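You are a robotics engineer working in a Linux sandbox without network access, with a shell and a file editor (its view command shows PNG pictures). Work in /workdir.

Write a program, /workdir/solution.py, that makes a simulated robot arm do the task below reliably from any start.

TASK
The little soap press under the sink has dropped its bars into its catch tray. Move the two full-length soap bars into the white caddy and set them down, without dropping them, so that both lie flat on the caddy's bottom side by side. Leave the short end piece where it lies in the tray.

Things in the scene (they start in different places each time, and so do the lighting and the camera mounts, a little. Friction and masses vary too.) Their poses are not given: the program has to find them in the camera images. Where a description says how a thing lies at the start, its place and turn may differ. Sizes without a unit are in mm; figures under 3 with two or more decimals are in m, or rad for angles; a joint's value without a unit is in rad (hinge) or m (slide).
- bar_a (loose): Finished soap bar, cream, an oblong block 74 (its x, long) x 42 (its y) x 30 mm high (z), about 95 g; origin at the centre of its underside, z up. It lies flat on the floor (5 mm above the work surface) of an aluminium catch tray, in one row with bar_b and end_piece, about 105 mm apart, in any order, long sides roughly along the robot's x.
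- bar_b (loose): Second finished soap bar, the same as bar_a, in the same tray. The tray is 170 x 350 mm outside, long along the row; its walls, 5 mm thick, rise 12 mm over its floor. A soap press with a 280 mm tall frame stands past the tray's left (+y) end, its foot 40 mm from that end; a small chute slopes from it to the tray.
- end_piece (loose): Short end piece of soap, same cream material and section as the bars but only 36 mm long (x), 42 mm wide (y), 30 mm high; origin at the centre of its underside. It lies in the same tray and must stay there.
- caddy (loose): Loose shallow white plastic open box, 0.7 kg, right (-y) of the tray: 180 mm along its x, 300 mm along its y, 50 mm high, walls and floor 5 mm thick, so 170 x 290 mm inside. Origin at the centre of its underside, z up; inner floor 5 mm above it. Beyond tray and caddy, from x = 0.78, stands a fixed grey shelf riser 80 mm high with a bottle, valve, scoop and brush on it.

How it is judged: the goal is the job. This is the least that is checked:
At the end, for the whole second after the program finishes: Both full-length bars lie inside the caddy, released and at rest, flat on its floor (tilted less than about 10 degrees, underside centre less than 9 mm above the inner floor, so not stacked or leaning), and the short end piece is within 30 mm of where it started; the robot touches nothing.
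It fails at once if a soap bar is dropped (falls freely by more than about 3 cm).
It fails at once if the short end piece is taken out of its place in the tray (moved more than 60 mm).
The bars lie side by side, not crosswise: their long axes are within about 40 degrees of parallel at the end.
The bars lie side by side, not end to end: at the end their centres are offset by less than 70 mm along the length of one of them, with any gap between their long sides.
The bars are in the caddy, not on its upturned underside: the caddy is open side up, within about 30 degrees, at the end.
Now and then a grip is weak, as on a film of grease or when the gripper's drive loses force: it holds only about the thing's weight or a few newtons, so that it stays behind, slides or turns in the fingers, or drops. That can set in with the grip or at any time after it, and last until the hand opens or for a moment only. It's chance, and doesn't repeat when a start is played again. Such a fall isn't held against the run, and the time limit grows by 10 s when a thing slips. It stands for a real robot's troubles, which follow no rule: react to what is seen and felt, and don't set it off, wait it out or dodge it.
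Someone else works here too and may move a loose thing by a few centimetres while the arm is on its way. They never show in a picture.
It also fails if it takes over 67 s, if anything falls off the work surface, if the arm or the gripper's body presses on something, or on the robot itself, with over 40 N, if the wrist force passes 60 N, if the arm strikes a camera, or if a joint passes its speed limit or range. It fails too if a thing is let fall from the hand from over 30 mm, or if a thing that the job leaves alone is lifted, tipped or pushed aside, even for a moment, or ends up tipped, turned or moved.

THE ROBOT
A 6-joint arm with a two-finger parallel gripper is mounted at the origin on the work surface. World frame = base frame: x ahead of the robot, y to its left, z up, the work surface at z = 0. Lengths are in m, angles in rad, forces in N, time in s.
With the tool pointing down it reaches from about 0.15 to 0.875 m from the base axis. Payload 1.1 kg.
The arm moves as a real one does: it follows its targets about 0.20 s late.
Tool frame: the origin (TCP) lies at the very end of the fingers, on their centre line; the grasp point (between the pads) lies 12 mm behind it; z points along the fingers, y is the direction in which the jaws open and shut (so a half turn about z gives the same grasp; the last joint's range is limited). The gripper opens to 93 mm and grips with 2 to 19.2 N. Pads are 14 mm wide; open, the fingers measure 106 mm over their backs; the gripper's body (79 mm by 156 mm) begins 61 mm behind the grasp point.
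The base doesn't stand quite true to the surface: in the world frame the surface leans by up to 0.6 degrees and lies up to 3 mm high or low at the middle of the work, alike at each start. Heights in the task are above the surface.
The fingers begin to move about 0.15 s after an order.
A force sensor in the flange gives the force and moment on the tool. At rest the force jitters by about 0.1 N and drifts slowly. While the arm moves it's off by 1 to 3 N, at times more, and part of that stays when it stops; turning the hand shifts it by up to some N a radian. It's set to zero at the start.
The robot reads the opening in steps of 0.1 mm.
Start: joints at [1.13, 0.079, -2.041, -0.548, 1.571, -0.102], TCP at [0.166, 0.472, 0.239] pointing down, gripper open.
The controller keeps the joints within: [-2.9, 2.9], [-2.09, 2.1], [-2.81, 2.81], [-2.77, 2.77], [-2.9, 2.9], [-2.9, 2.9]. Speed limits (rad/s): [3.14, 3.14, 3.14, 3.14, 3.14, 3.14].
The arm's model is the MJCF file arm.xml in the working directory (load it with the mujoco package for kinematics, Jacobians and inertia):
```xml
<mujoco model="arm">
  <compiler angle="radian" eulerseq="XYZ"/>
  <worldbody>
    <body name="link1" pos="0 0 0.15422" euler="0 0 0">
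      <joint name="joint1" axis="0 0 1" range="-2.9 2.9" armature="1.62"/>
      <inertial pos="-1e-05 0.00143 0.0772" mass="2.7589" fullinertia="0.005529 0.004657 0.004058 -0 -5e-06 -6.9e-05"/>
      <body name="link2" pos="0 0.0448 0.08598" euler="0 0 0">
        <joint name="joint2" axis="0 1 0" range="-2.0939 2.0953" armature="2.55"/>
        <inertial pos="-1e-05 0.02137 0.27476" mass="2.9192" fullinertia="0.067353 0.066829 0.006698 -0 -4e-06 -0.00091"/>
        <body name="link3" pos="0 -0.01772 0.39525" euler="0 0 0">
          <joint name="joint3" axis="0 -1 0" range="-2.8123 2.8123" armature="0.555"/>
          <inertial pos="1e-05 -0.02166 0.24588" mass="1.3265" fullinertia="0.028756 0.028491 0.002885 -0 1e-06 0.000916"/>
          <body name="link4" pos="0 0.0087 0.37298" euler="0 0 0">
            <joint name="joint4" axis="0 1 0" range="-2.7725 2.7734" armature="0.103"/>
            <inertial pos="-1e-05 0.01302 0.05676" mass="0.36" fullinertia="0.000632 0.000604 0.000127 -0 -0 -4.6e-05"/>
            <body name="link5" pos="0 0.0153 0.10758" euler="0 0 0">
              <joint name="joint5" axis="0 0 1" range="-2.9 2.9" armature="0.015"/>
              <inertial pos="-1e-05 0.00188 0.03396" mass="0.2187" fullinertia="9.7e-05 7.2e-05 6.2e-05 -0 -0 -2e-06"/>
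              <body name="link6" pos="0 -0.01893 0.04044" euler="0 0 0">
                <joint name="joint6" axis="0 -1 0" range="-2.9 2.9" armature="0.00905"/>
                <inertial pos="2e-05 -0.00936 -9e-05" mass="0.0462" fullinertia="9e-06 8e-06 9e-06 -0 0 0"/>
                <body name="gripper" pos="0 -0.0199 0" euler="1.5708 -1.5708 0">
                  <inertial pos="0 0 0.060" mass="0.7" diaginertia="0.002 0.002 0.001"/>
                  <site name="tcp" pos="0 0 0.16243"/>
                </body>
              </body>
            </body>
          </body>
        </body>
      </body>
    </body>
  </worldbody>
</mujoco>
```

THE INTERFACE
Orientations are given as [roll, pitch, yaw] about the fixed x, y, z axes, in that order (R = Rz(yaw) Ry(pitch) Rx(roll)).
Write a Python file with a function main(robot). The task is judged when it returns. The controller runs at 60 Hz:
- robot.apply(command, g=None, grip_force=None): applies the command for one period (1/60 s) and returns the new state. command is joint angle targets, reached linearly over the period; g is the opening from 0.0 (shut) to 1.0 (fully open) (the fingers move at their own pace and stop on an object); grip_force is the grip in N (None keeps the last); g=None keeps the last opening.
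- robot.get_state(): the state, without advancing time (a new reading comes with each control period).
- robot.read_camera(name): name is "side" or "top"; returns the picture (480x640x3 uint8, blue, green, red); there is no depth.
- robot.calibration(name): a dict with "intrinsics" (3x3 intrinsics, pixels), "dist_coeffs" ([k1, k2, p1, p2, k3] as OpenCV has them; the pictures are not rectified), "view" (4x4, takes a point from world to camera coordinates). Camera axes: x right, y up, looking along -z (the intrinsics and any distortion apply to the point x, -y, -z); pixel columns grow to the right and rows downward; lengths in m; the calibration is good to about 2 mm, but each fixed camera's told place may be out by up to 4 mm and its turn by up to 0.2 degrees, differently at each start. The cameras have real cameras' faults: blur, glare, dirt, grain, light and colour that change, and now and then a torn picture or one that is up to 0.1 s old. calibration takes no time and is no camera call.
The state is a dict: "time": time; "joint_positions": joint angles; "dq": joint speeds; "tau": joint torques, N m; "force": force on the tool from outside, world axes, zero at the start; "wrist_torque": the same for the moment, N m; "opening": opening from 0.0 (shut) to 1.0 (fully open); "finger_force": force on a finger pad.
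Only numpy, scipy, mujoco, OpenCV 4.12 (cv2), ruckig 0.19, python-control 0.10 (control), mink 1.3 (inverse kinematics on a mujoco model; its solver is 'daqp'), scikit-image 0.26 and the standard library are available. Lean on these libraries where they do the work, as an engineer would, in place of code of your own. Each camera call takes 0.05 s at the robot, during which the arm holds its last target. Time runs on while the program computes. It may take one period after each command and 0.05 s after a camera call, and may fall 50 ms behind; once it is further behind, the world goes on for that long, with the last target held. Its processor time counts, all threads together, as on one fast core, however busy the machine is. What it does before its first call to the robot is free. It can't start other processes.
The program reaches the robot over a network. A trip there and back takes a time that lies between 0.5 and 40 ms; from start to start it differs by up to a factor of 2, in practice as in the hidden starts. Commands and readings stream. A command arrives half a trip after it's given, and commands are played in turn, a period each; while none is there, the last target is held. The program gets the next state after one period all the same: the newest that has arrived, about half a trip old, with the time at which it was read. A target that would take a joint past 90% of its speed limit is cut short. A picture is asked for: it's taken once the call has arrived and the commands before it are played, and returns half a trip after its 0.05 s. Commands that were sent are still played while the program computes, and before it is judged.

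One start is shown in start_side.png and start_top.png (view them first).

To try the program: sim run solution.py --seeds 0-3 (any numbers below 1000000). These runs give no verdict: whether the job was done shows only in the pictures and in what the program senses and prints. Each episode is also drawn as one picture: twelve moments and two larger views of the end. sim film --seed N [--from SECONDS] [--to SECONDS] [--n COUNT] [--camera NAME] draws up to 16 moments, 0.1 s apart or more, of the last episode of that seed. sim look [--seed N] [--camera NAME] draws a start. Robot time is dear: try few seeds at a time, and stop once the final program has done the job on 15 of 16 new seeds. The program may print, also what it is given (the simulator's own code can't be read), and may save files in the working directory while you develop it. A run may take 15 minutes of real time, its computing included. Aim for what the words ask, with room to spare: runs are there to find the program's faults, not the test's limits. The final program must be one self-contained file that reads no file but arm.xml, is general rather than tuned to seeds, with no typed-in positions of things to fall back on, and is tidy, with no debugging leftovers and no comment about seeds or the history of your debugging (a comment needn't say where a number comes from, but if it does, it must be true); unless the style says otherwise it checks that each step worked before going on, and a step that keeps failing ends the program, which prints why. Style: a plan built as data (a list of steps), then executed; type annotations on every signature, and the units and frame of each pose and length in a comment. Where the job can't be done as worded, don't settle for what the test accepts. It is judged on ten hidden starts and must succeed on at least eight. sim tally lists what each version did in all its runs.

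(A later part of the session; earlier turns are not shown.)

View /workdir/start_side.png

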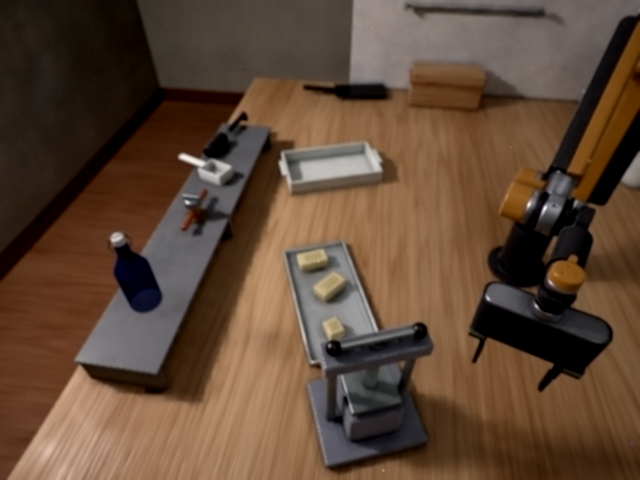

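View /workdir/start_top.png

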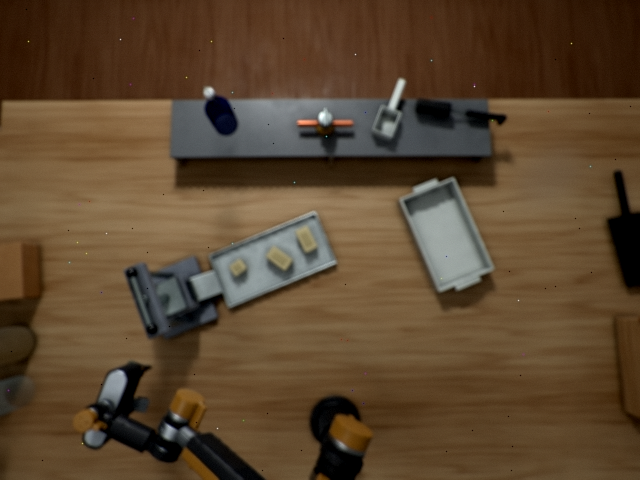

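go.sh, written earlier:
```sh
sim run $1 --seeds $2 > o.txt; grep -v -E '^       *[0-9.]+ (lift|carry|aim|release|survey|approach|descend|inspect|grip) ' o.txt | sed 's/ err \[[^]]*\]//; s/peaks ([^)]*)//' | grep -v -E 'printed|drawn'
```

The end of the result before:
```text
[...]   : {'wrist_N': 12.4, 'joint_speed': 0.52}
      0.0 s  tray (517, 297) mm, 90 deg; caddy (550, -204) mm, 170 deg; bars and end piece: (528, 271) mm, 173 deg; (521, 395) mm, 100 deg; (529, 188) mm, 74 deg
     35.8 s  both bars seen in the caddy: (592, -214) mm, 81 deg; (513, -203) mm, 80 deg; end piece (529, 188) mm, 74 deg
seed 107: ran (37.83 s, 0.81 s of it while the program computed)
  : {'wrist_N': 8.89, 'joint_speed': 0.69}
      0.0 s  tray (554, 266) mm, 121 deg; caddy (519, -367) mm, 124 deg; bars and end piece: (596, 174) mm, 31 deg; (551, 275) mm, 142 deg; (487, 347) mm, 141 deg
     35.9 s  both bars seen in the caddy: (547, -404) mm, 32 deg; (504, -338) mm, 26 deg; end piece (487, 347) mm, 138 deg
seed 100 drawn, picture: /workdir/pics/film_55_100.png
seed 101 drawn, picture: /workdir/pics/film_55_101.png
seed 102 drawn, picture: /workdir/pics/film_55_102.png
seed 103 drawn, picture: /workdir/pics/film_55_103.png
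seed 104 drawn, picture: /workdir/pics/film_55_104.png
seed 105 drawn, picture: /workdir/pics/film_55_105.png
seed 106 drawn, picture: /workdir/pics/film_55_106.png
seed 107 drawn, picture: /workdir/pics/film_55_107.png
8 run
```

```bash
cd /workdir; sim run solution.py --seeds 108-115 | sed 's/peaks ([^)]*)//' | grep -v -E 'printed|drawn'; python -c "
import cv2,numpy as np,glob
I=[cv2.imread(sorted(glob.glob(f'pics/film_*_{s}.png'))[-1])[675:][110:330,60:530] for s in range(100,116)]
cv2.imwrite('m.png',np.vstack([np.hstack(I[i:i+4]) for i in range(0,16,4)]))
I=[cv2.resize(cv2.imread(sorted(glob.glob(f'pics/film_*_{s}.png'))[-1])[675:][70:370,780:1060],None,fx=1.5,fy=1.5) for s in range(100,116)]
cv2.imwrite('a.png',np.vstack([np.hstack(I[i:i+4]) for i in range(0,16,4)]))"
```

View /workdir/m.png

View /workdir/a.png

```text
seed 108: ran (48.68 s, 1.04 s of it while the program computed)
  : {'wrist_N': 11.03, 'joint_speed': 0.72}; upsets: ['caddy was moved 27 mm at 11.7 s']
      0.0 s  tray (538, 204) mm, 107 deg; caddy (583, -231) mm, 127 deg; bars and end piece: (575, 105) mm, 42 deg; (526, 210) mm, 139 deg; (506, 303) mm, 100 deg
     13.0 s  the caddy is now at (569, -250) mm, 126 deg
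     27.9 s  lift bar 1 failed: the bar slipped out of the hand
     30.4 s  bar 1 found at (525, 210) mm, 140 deg
     46.8 s  both bars seen in the caddy: (593, -281) mm, 33 deg; (549, -214) mm, 30 deg; end piece (506, 303) mm, 100 deg
seed 109: ran (37.45 s, 0.83 s of it while the program computed)
  : {'wrist_N': 7.52, 'joint_speed': 0.69}
      0.0 s  tray (447, 256) mm, 70 deg; caddy (626, -305) mm, 100 deg; bars and end piece: (413, 155) mm, 159 deg; (441, 257) mm, 35 deg; (486, 351) mm, 79 deg
     35.5 s  both bars seen in the caddy: (633, -350) mm, 13 deg; (622, -274) mm, 13 deg; end piece (486, 351) mm, 79 deg
seed 110: ran (35.64 s, 0.71 s of it while the program computed)
  : {'wrist_N': 8.98, 'joint_speed': 0.41}
      0.0 s  tray (515, 209) mm, 83 deg; caddy (582, -143) mm, 35 deg; bars and end piece: (522, 313) mm, 30 deg; (508, 225) mm, 175 deg; (496, 109) mm, 89 deg
     33.8 s  piece 0 is now at (617, -138) mm, 127 deg
     33.8 s  both bars seen in the caddy: (617, -138) mm, 127 deg; (547, -172) mm, 124 deg; end piece (497, 109) mm, 91 deg
seed 111: ran (35.03 s, 0.63 s of it while the program computed)
  : {'wrist_N': 7.67, 'joint_speed': 0.75}
      0.0 s  tray (608, 129) mm, 87 deg; caddy (596, -320) mm, 152 deg; bars and end piece: (598, 127) mm, 168 deg; (590, 24) mm, 7 deg; (600, 234) mm, 85 deg
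     33.1 s  both bars seen in the caddy: (565, -306) mm, 60 deg; (635, -345) mm, 58 deg; end piece (601, 234) mm, 77 deg
seed 112: ran (37.12 s, 0.76 s of it while the program computed)
  : {'wrist_N': 8.48, 'joint_speed': 0.77}
      0.0 s  tray (577, 172) mm, 86 deg; caddy (572, -206) mm, 74 deg; bars and end piece: (586, 181) mm, 167 deg; (599, 278) mm, 86 deg; (558, 65) mm, 90 deg
     35.2 s  both bars seen in the caddy: (563, -247) mm, 170 deg; (586, -170) mm, 172 deg; end piece (558, 65) mm, 90 deg
seed 113: ran (38.05 s, 0.75 s of it while the program computed)
  : {'wrist_N': 9.62, 'joint_speed': 0.43}
      0.0 s  tray (508, 340) mm, 118 deg; caddy (497, -319) mm, 144 deg; bars and end piece: (548, 277) mm, 78 deg; (449, 430) mm, 26 deg; (491, 341) mm, 125 deg
     36.1 s  both bars seen in the caddy: (535, -345) mm, 51 deg; (471, -302) mm, 57 deg; end piece (491, 341) mm, 125 deg
seed 114: ran (35.58 s, 1.02 s of it while the program computed)
  : {'wrist_N': 8.62, 'joint_speed': 0.42}
      0.0 s  tray (551, 91) mm, 97 deg; caddy (570, -356) mm, 98 deg; bars and end piece: (540, 105) mm, 168 deg; (583, 1) mm, 83 deg; (540, 191) mm, 113 deg
     33.7 s  both bars seen in the caddy: (561, -326) mm, 10 deg; (581, -404) mm, 7 deg; end piece (541, 189) mm, 125 deg
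seed 115: ran (36.91 s, 0.86 s of it while the program computed)
  : {'wrist_N': 9.88, 'joint_speed': 0.78}
      0.0 s  tray (514, 241) mm, 101 deg; caddy (526, -142) mm, 29 deg; bars and end piece: (494, 322) mm, 7 deg; (532, 153) mm, 155 deg; (506, 241) mm, 101 deg
     35.0 s  both bars seen in the caddy: (568, -127) mm, 120 deg; (494, -166) mm, 121 deg; end piece (506, 241) mm, 101 deg
8 run
```

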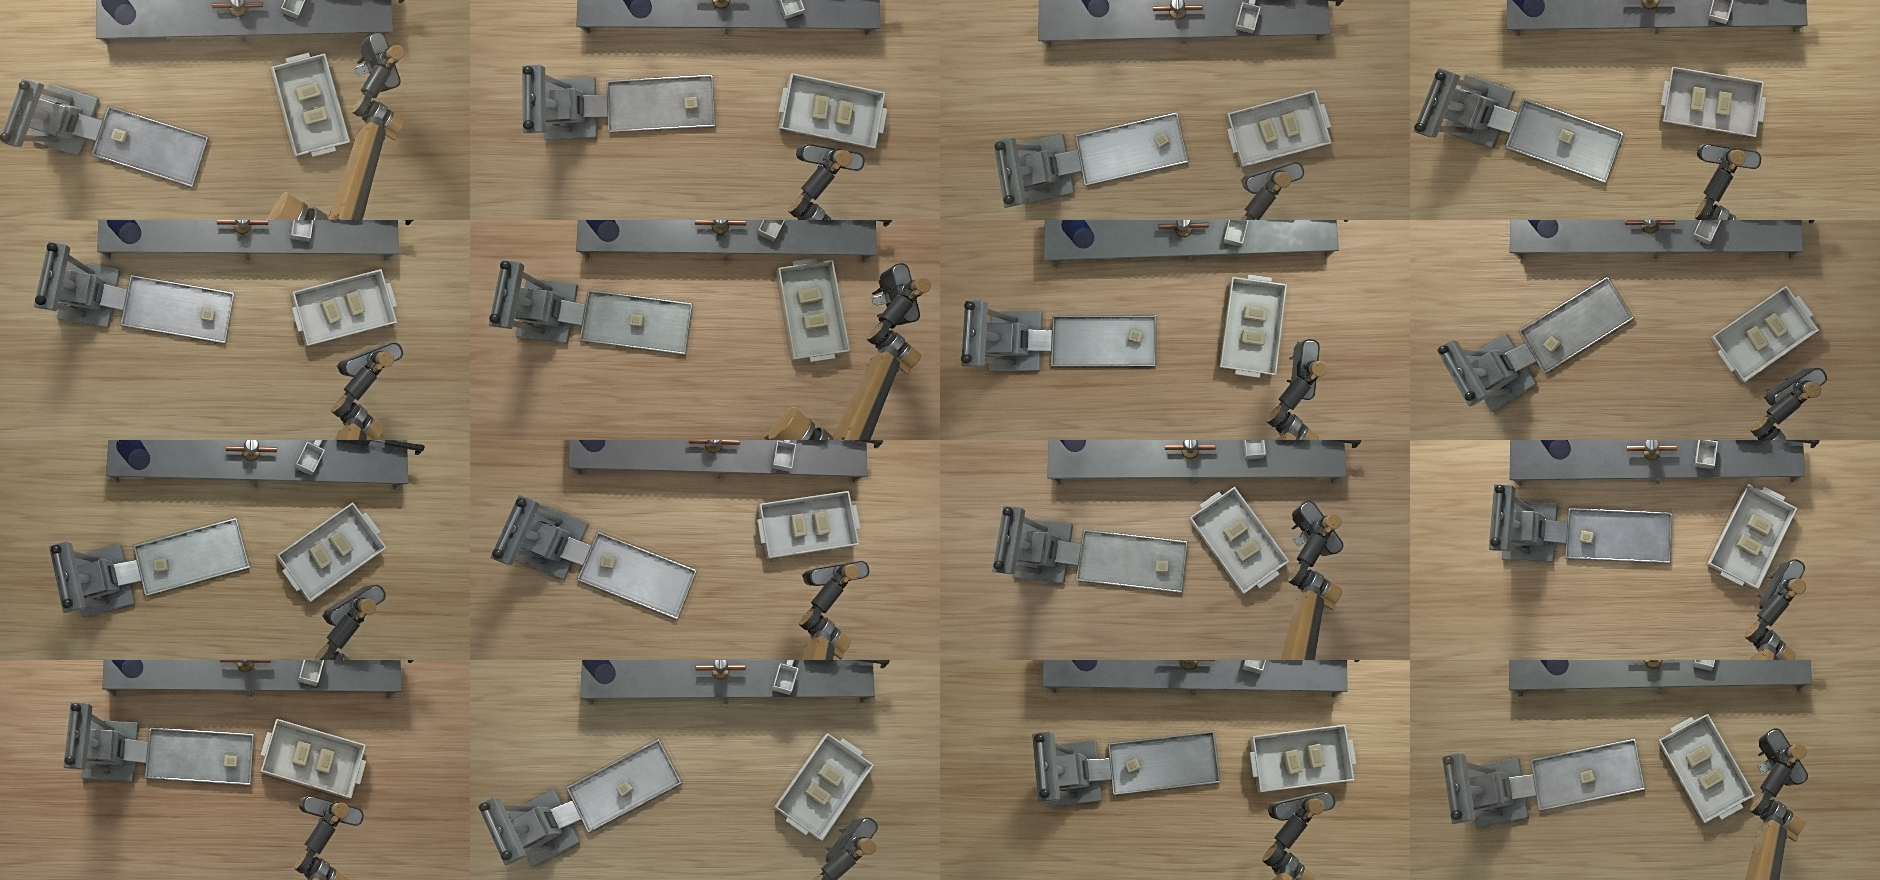

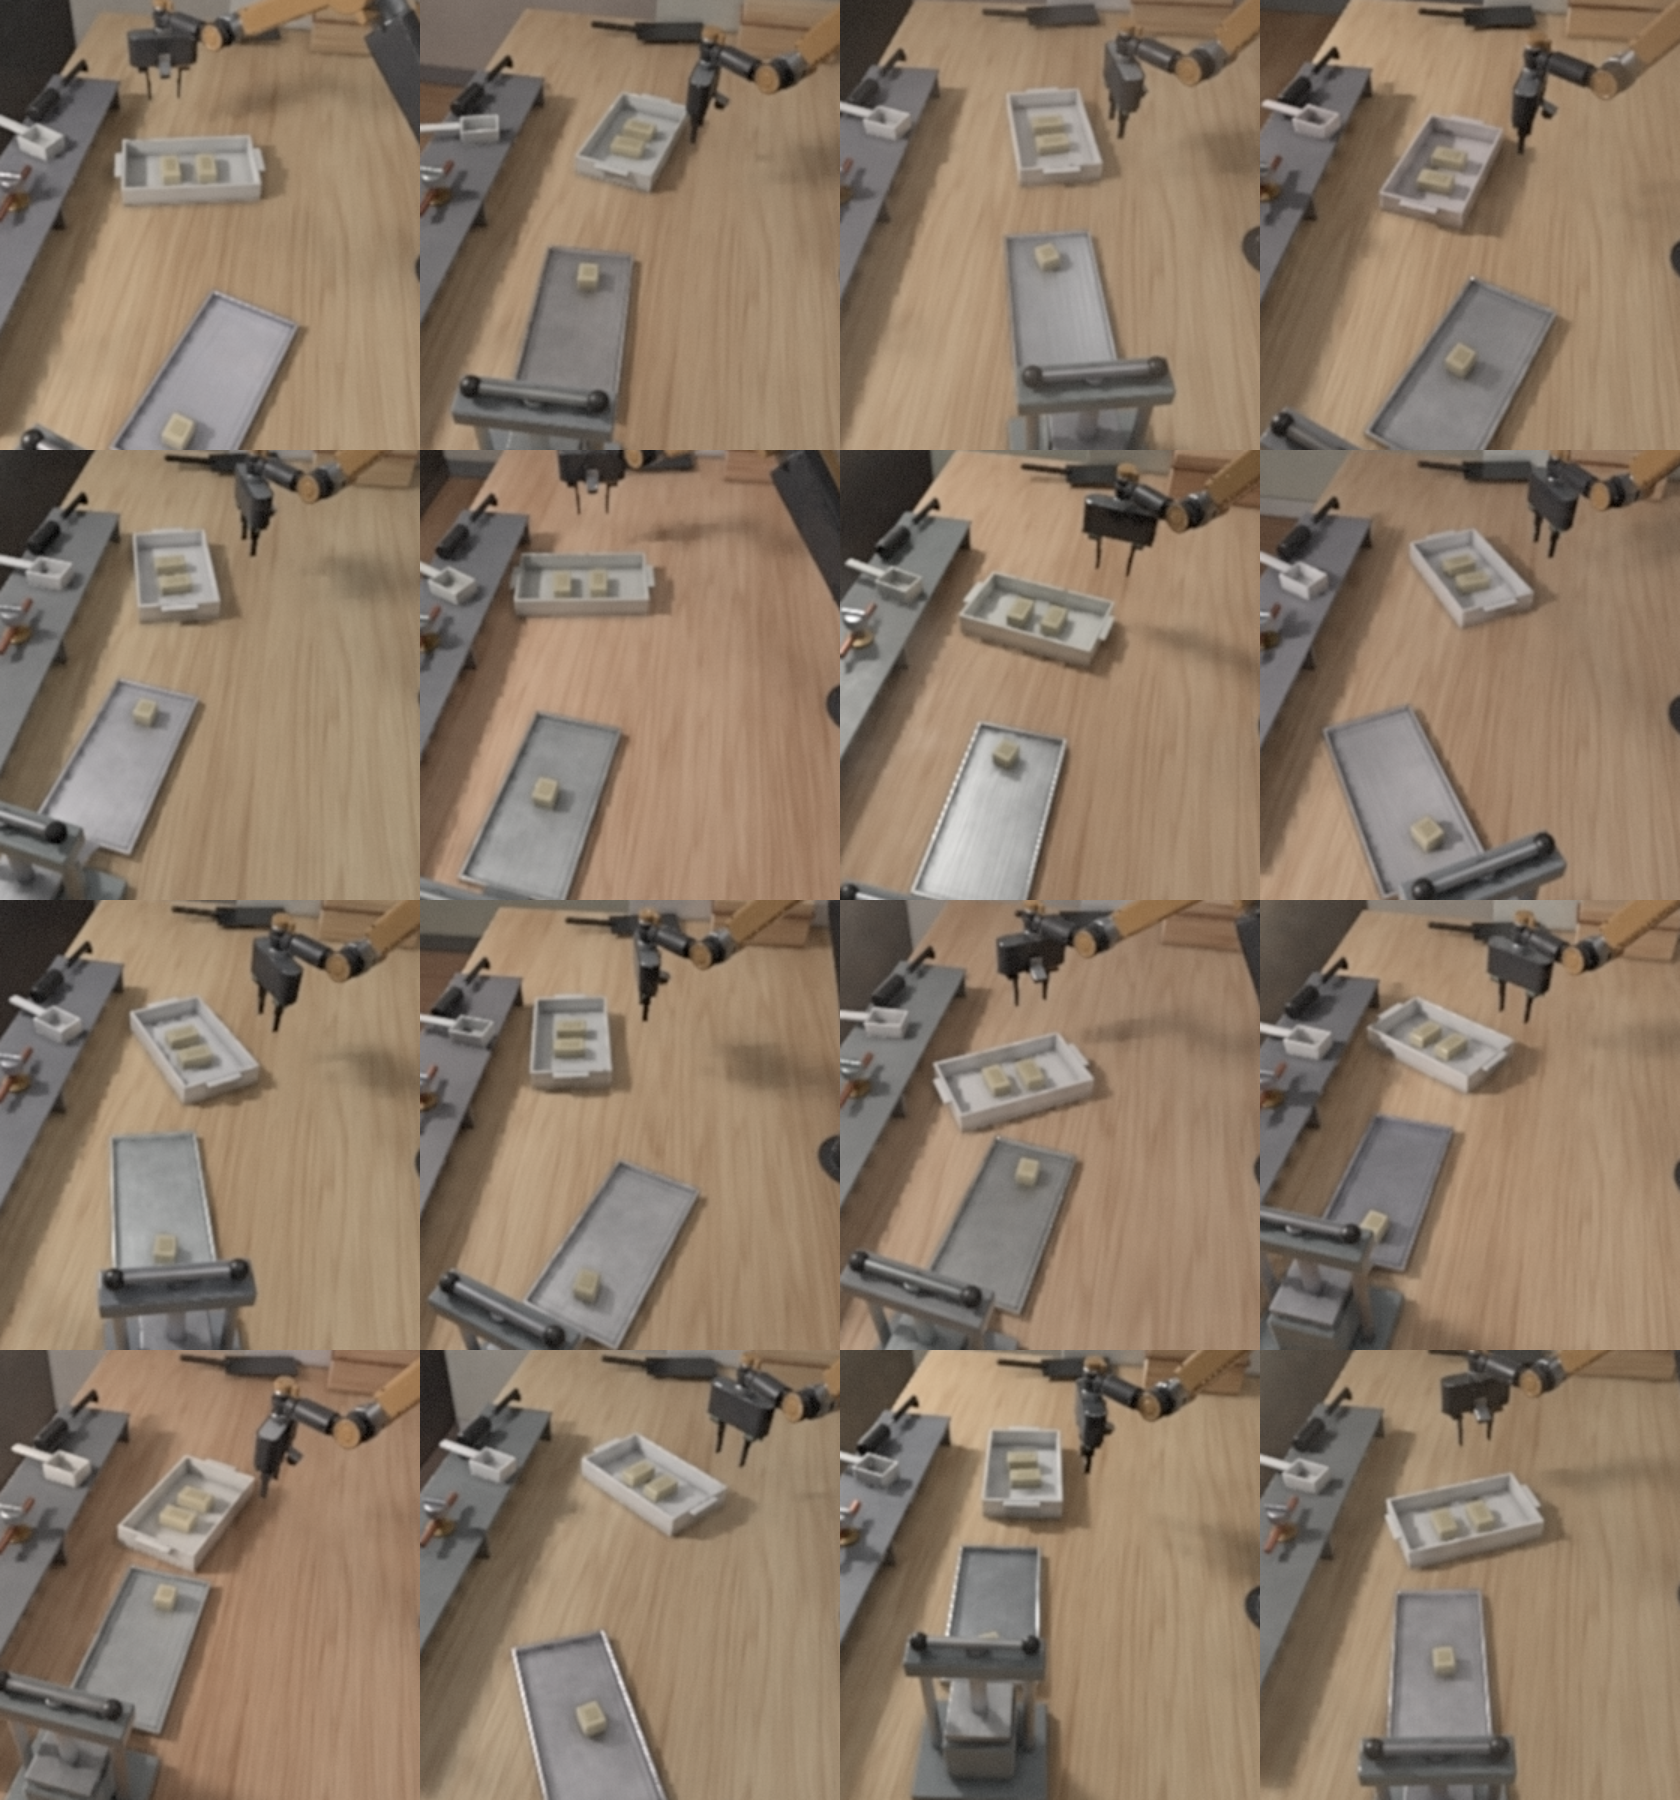

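```bash
cd /workdir; sim film --seed 101 --n 2 --camera top; sim film --seed 114 --n 2 --camera top; sim tally; python -c "
import cv2,numpy as np,glob,os
F=sorted(glob.glob('pics/*'),key=os.path.getmtime)[-2:];I=[cv2.imread(f) for f in F];print(F,I[0].shape)
o=[]
for i in I:
    w=i.shape[1]//2;a,b=i[:,:w],i[:,w:2*w];o.append(np.hstack([a,b,np.clip(cv2.absdiff(a,b).astype(int)*3,0,255).astype(np.uint8)]))
cv2.imwrite('m.png',np.vstack(o))"
```

View /workdir/m.png

```text
picture: /workdir/pics/part_0_101.png
picture: /workdir/pics/part_1_114.png
version 1, cap.py: 12 runs, on seeds 0-11; peak wrist force 0 N, highest fall 0 mm, largest shift of a thing to be left alone 0 mm
version 2, cap.py: 16 runs, on seeds 12-27; peak wrist force 0 N, highest fall 0 mm, largest shift of a thing to be left alone 0 mm
version 3, dev.py: 2 runs, on seeds 0-1; peak wrist force 12 N, highest fall 0 mm, largest shift of a thing to be left alone 0 mm
version 4, dev.py: 4 runs, on seeds 2-5; peak wrist force 17 N, highest fall 0 mm, largest shift of a thing to be left alone 0 mm
version 5, dev.py: 4 runs, on seeds 5,9,11,18; peak wrist force 18 N, highest fall 0 mm, largest shift of a thing to be left alone 0 mm
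version 6, rec.py: 2 runs, on seeds 6,9; peak wrist force 30 N, highest fall 6 mm, largest shift of a thing to be left alone 0 mm
version 7, rec.py: 1 runs, on seeds 8; peak wrist force 17 N, highest fall 1 mm, largest shift of a thing to be left alone 0 mm
version 8, rec.py: 1 runs, on seeds 7; peak wrist force 14 N, highest fall 0 mm, largest shift of a thing to be left alone 0 mm
version 9, rec.py: 1 runs, on seeds 9; peak wrist force 9 N, highest fall 7 mm, largest shift of a thing to be left alone 0 mm
version 10, dev.py: 4 runs, on seeds 18,28-30; peak wrist force 10 N, highest fall 0 mm, largest shift of a thing to be left alone 0 mm
version 11, solution.py as it stands: 16 runs, on seeds 100-115; peak wrist force 12 N, highest fall 7 mm, largest shift of a thing to be left alone 0 mm
['pics/part_0_101.png', 'pics/part_1_114.png'] (450, 1200, 3)
```

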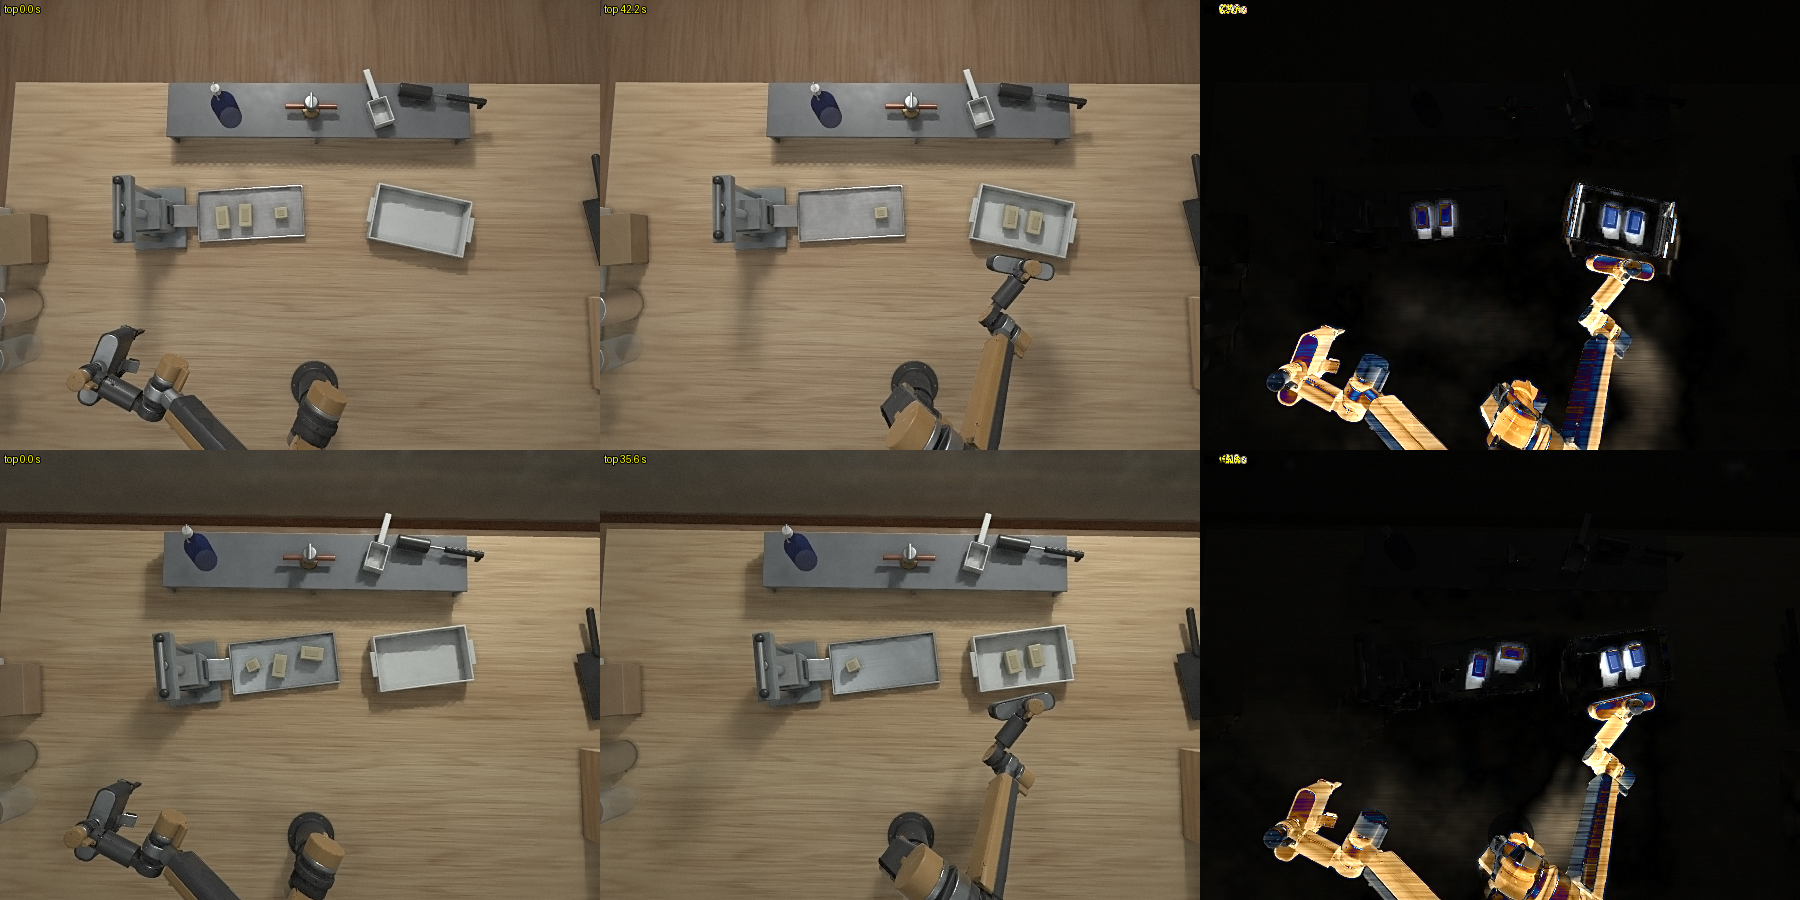

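```bash
cd /workdir; sim film --seed 101 --from 9 --to 18 --n 16 --camera side
```

```text
picture: /workdir/pics/part_2_101.png
```

View /workdir/pics/part_2_101.png

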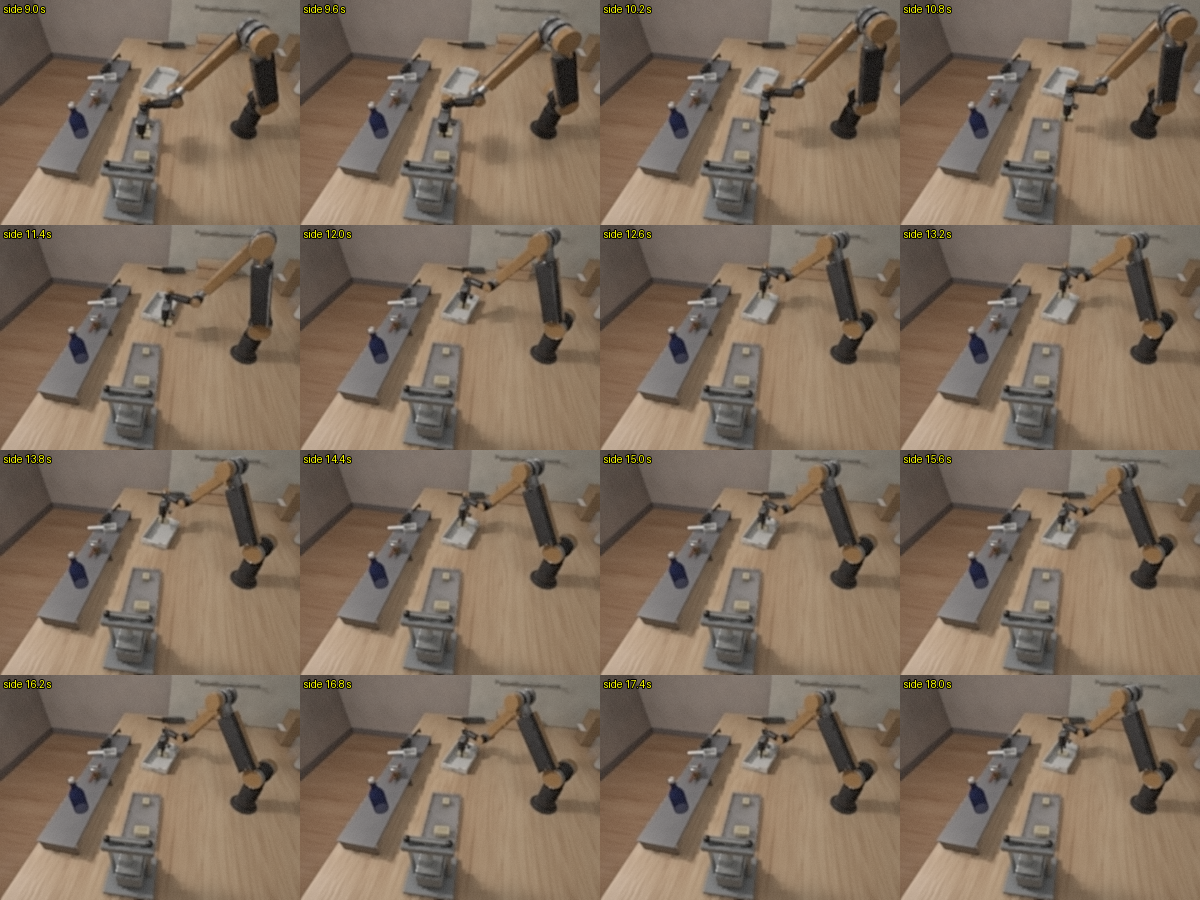

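```bash
cd /workdir; for p in "0 11" "11.6 12.2" "13.2 15" "16.4 17.2" "19 26" "28.5 30" "33 42"; do set -- $p; sim film --seed 101 --from $1 --to $2 --n 2 --camera top; done >/dev/null; python -c "
import cv2,numpy as np,glob,os
F=sorted(glob.glob('pics/part*'),key=os.path.getmtime)[-7:];I=[]
for f in F:
    i=cv2.imread(f);I+=[i[:,:600],i[:,600:]]
o=[]
for a in I:
    c=lambda x:cv2.resize(x[160:280,345:500],None,fx=1.7,fy=1.7)
    t=np.vstack([c(a),c(np.clip(cv2.absdiff(a,I[0]).astype(int)*3,0,255).astype(np.uint8))]);t[:14,:70]=a[:14,:70];o.append(t)
cv2.imwrite('m.png',np.vstack([np.hstack(o[:7]),np.hstack(o[7:])]))"
```

View /workdir/m.png

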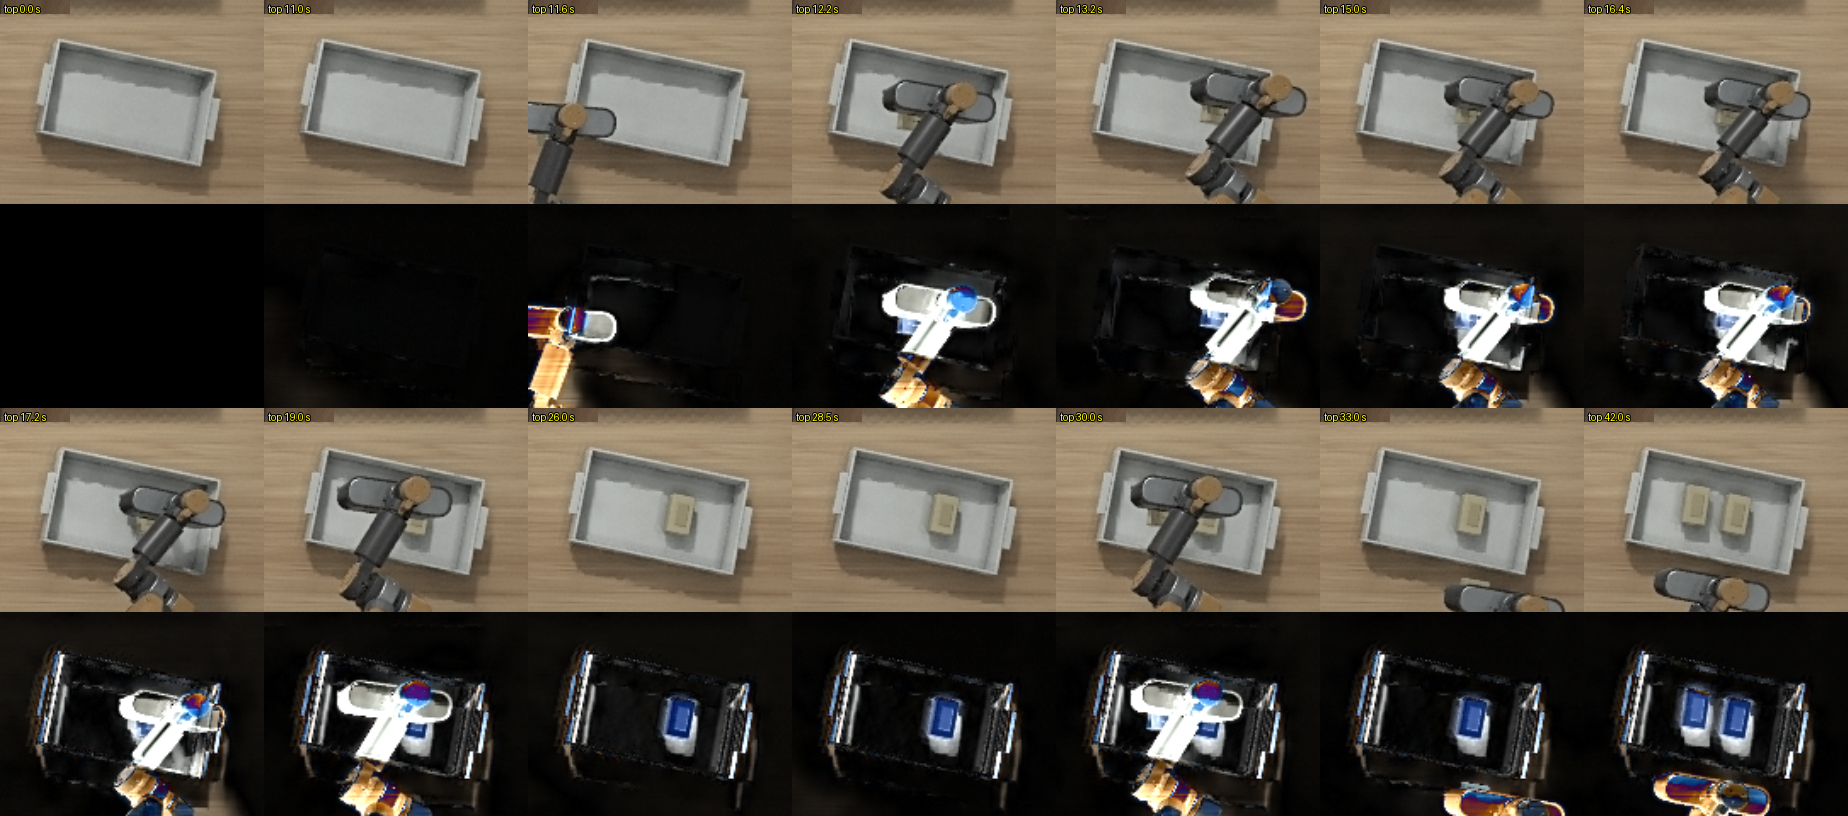

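```bash
cd /workdir; rm -rf data __pycache__ a.png m.png m2.png o.txt go.sh cap.py dev.py rec.py mkdev.py mkrec.py ed.py ex.py lg.py off.py ov.py part1.py pk.py rp.py v.py; ls; sim tally | tail -1; grep -n -i -E 'seed|debug|pickle' solution.py
```

```text
arm.xml
pics
solution.py
start_side.png
start_top.png
version 11, solution.py as it stands: 16 runs, on seeds 100-115; peak wrist force 12 N, highest fall 7 mm, largest shift of a thing to be left alone 0 mm
```

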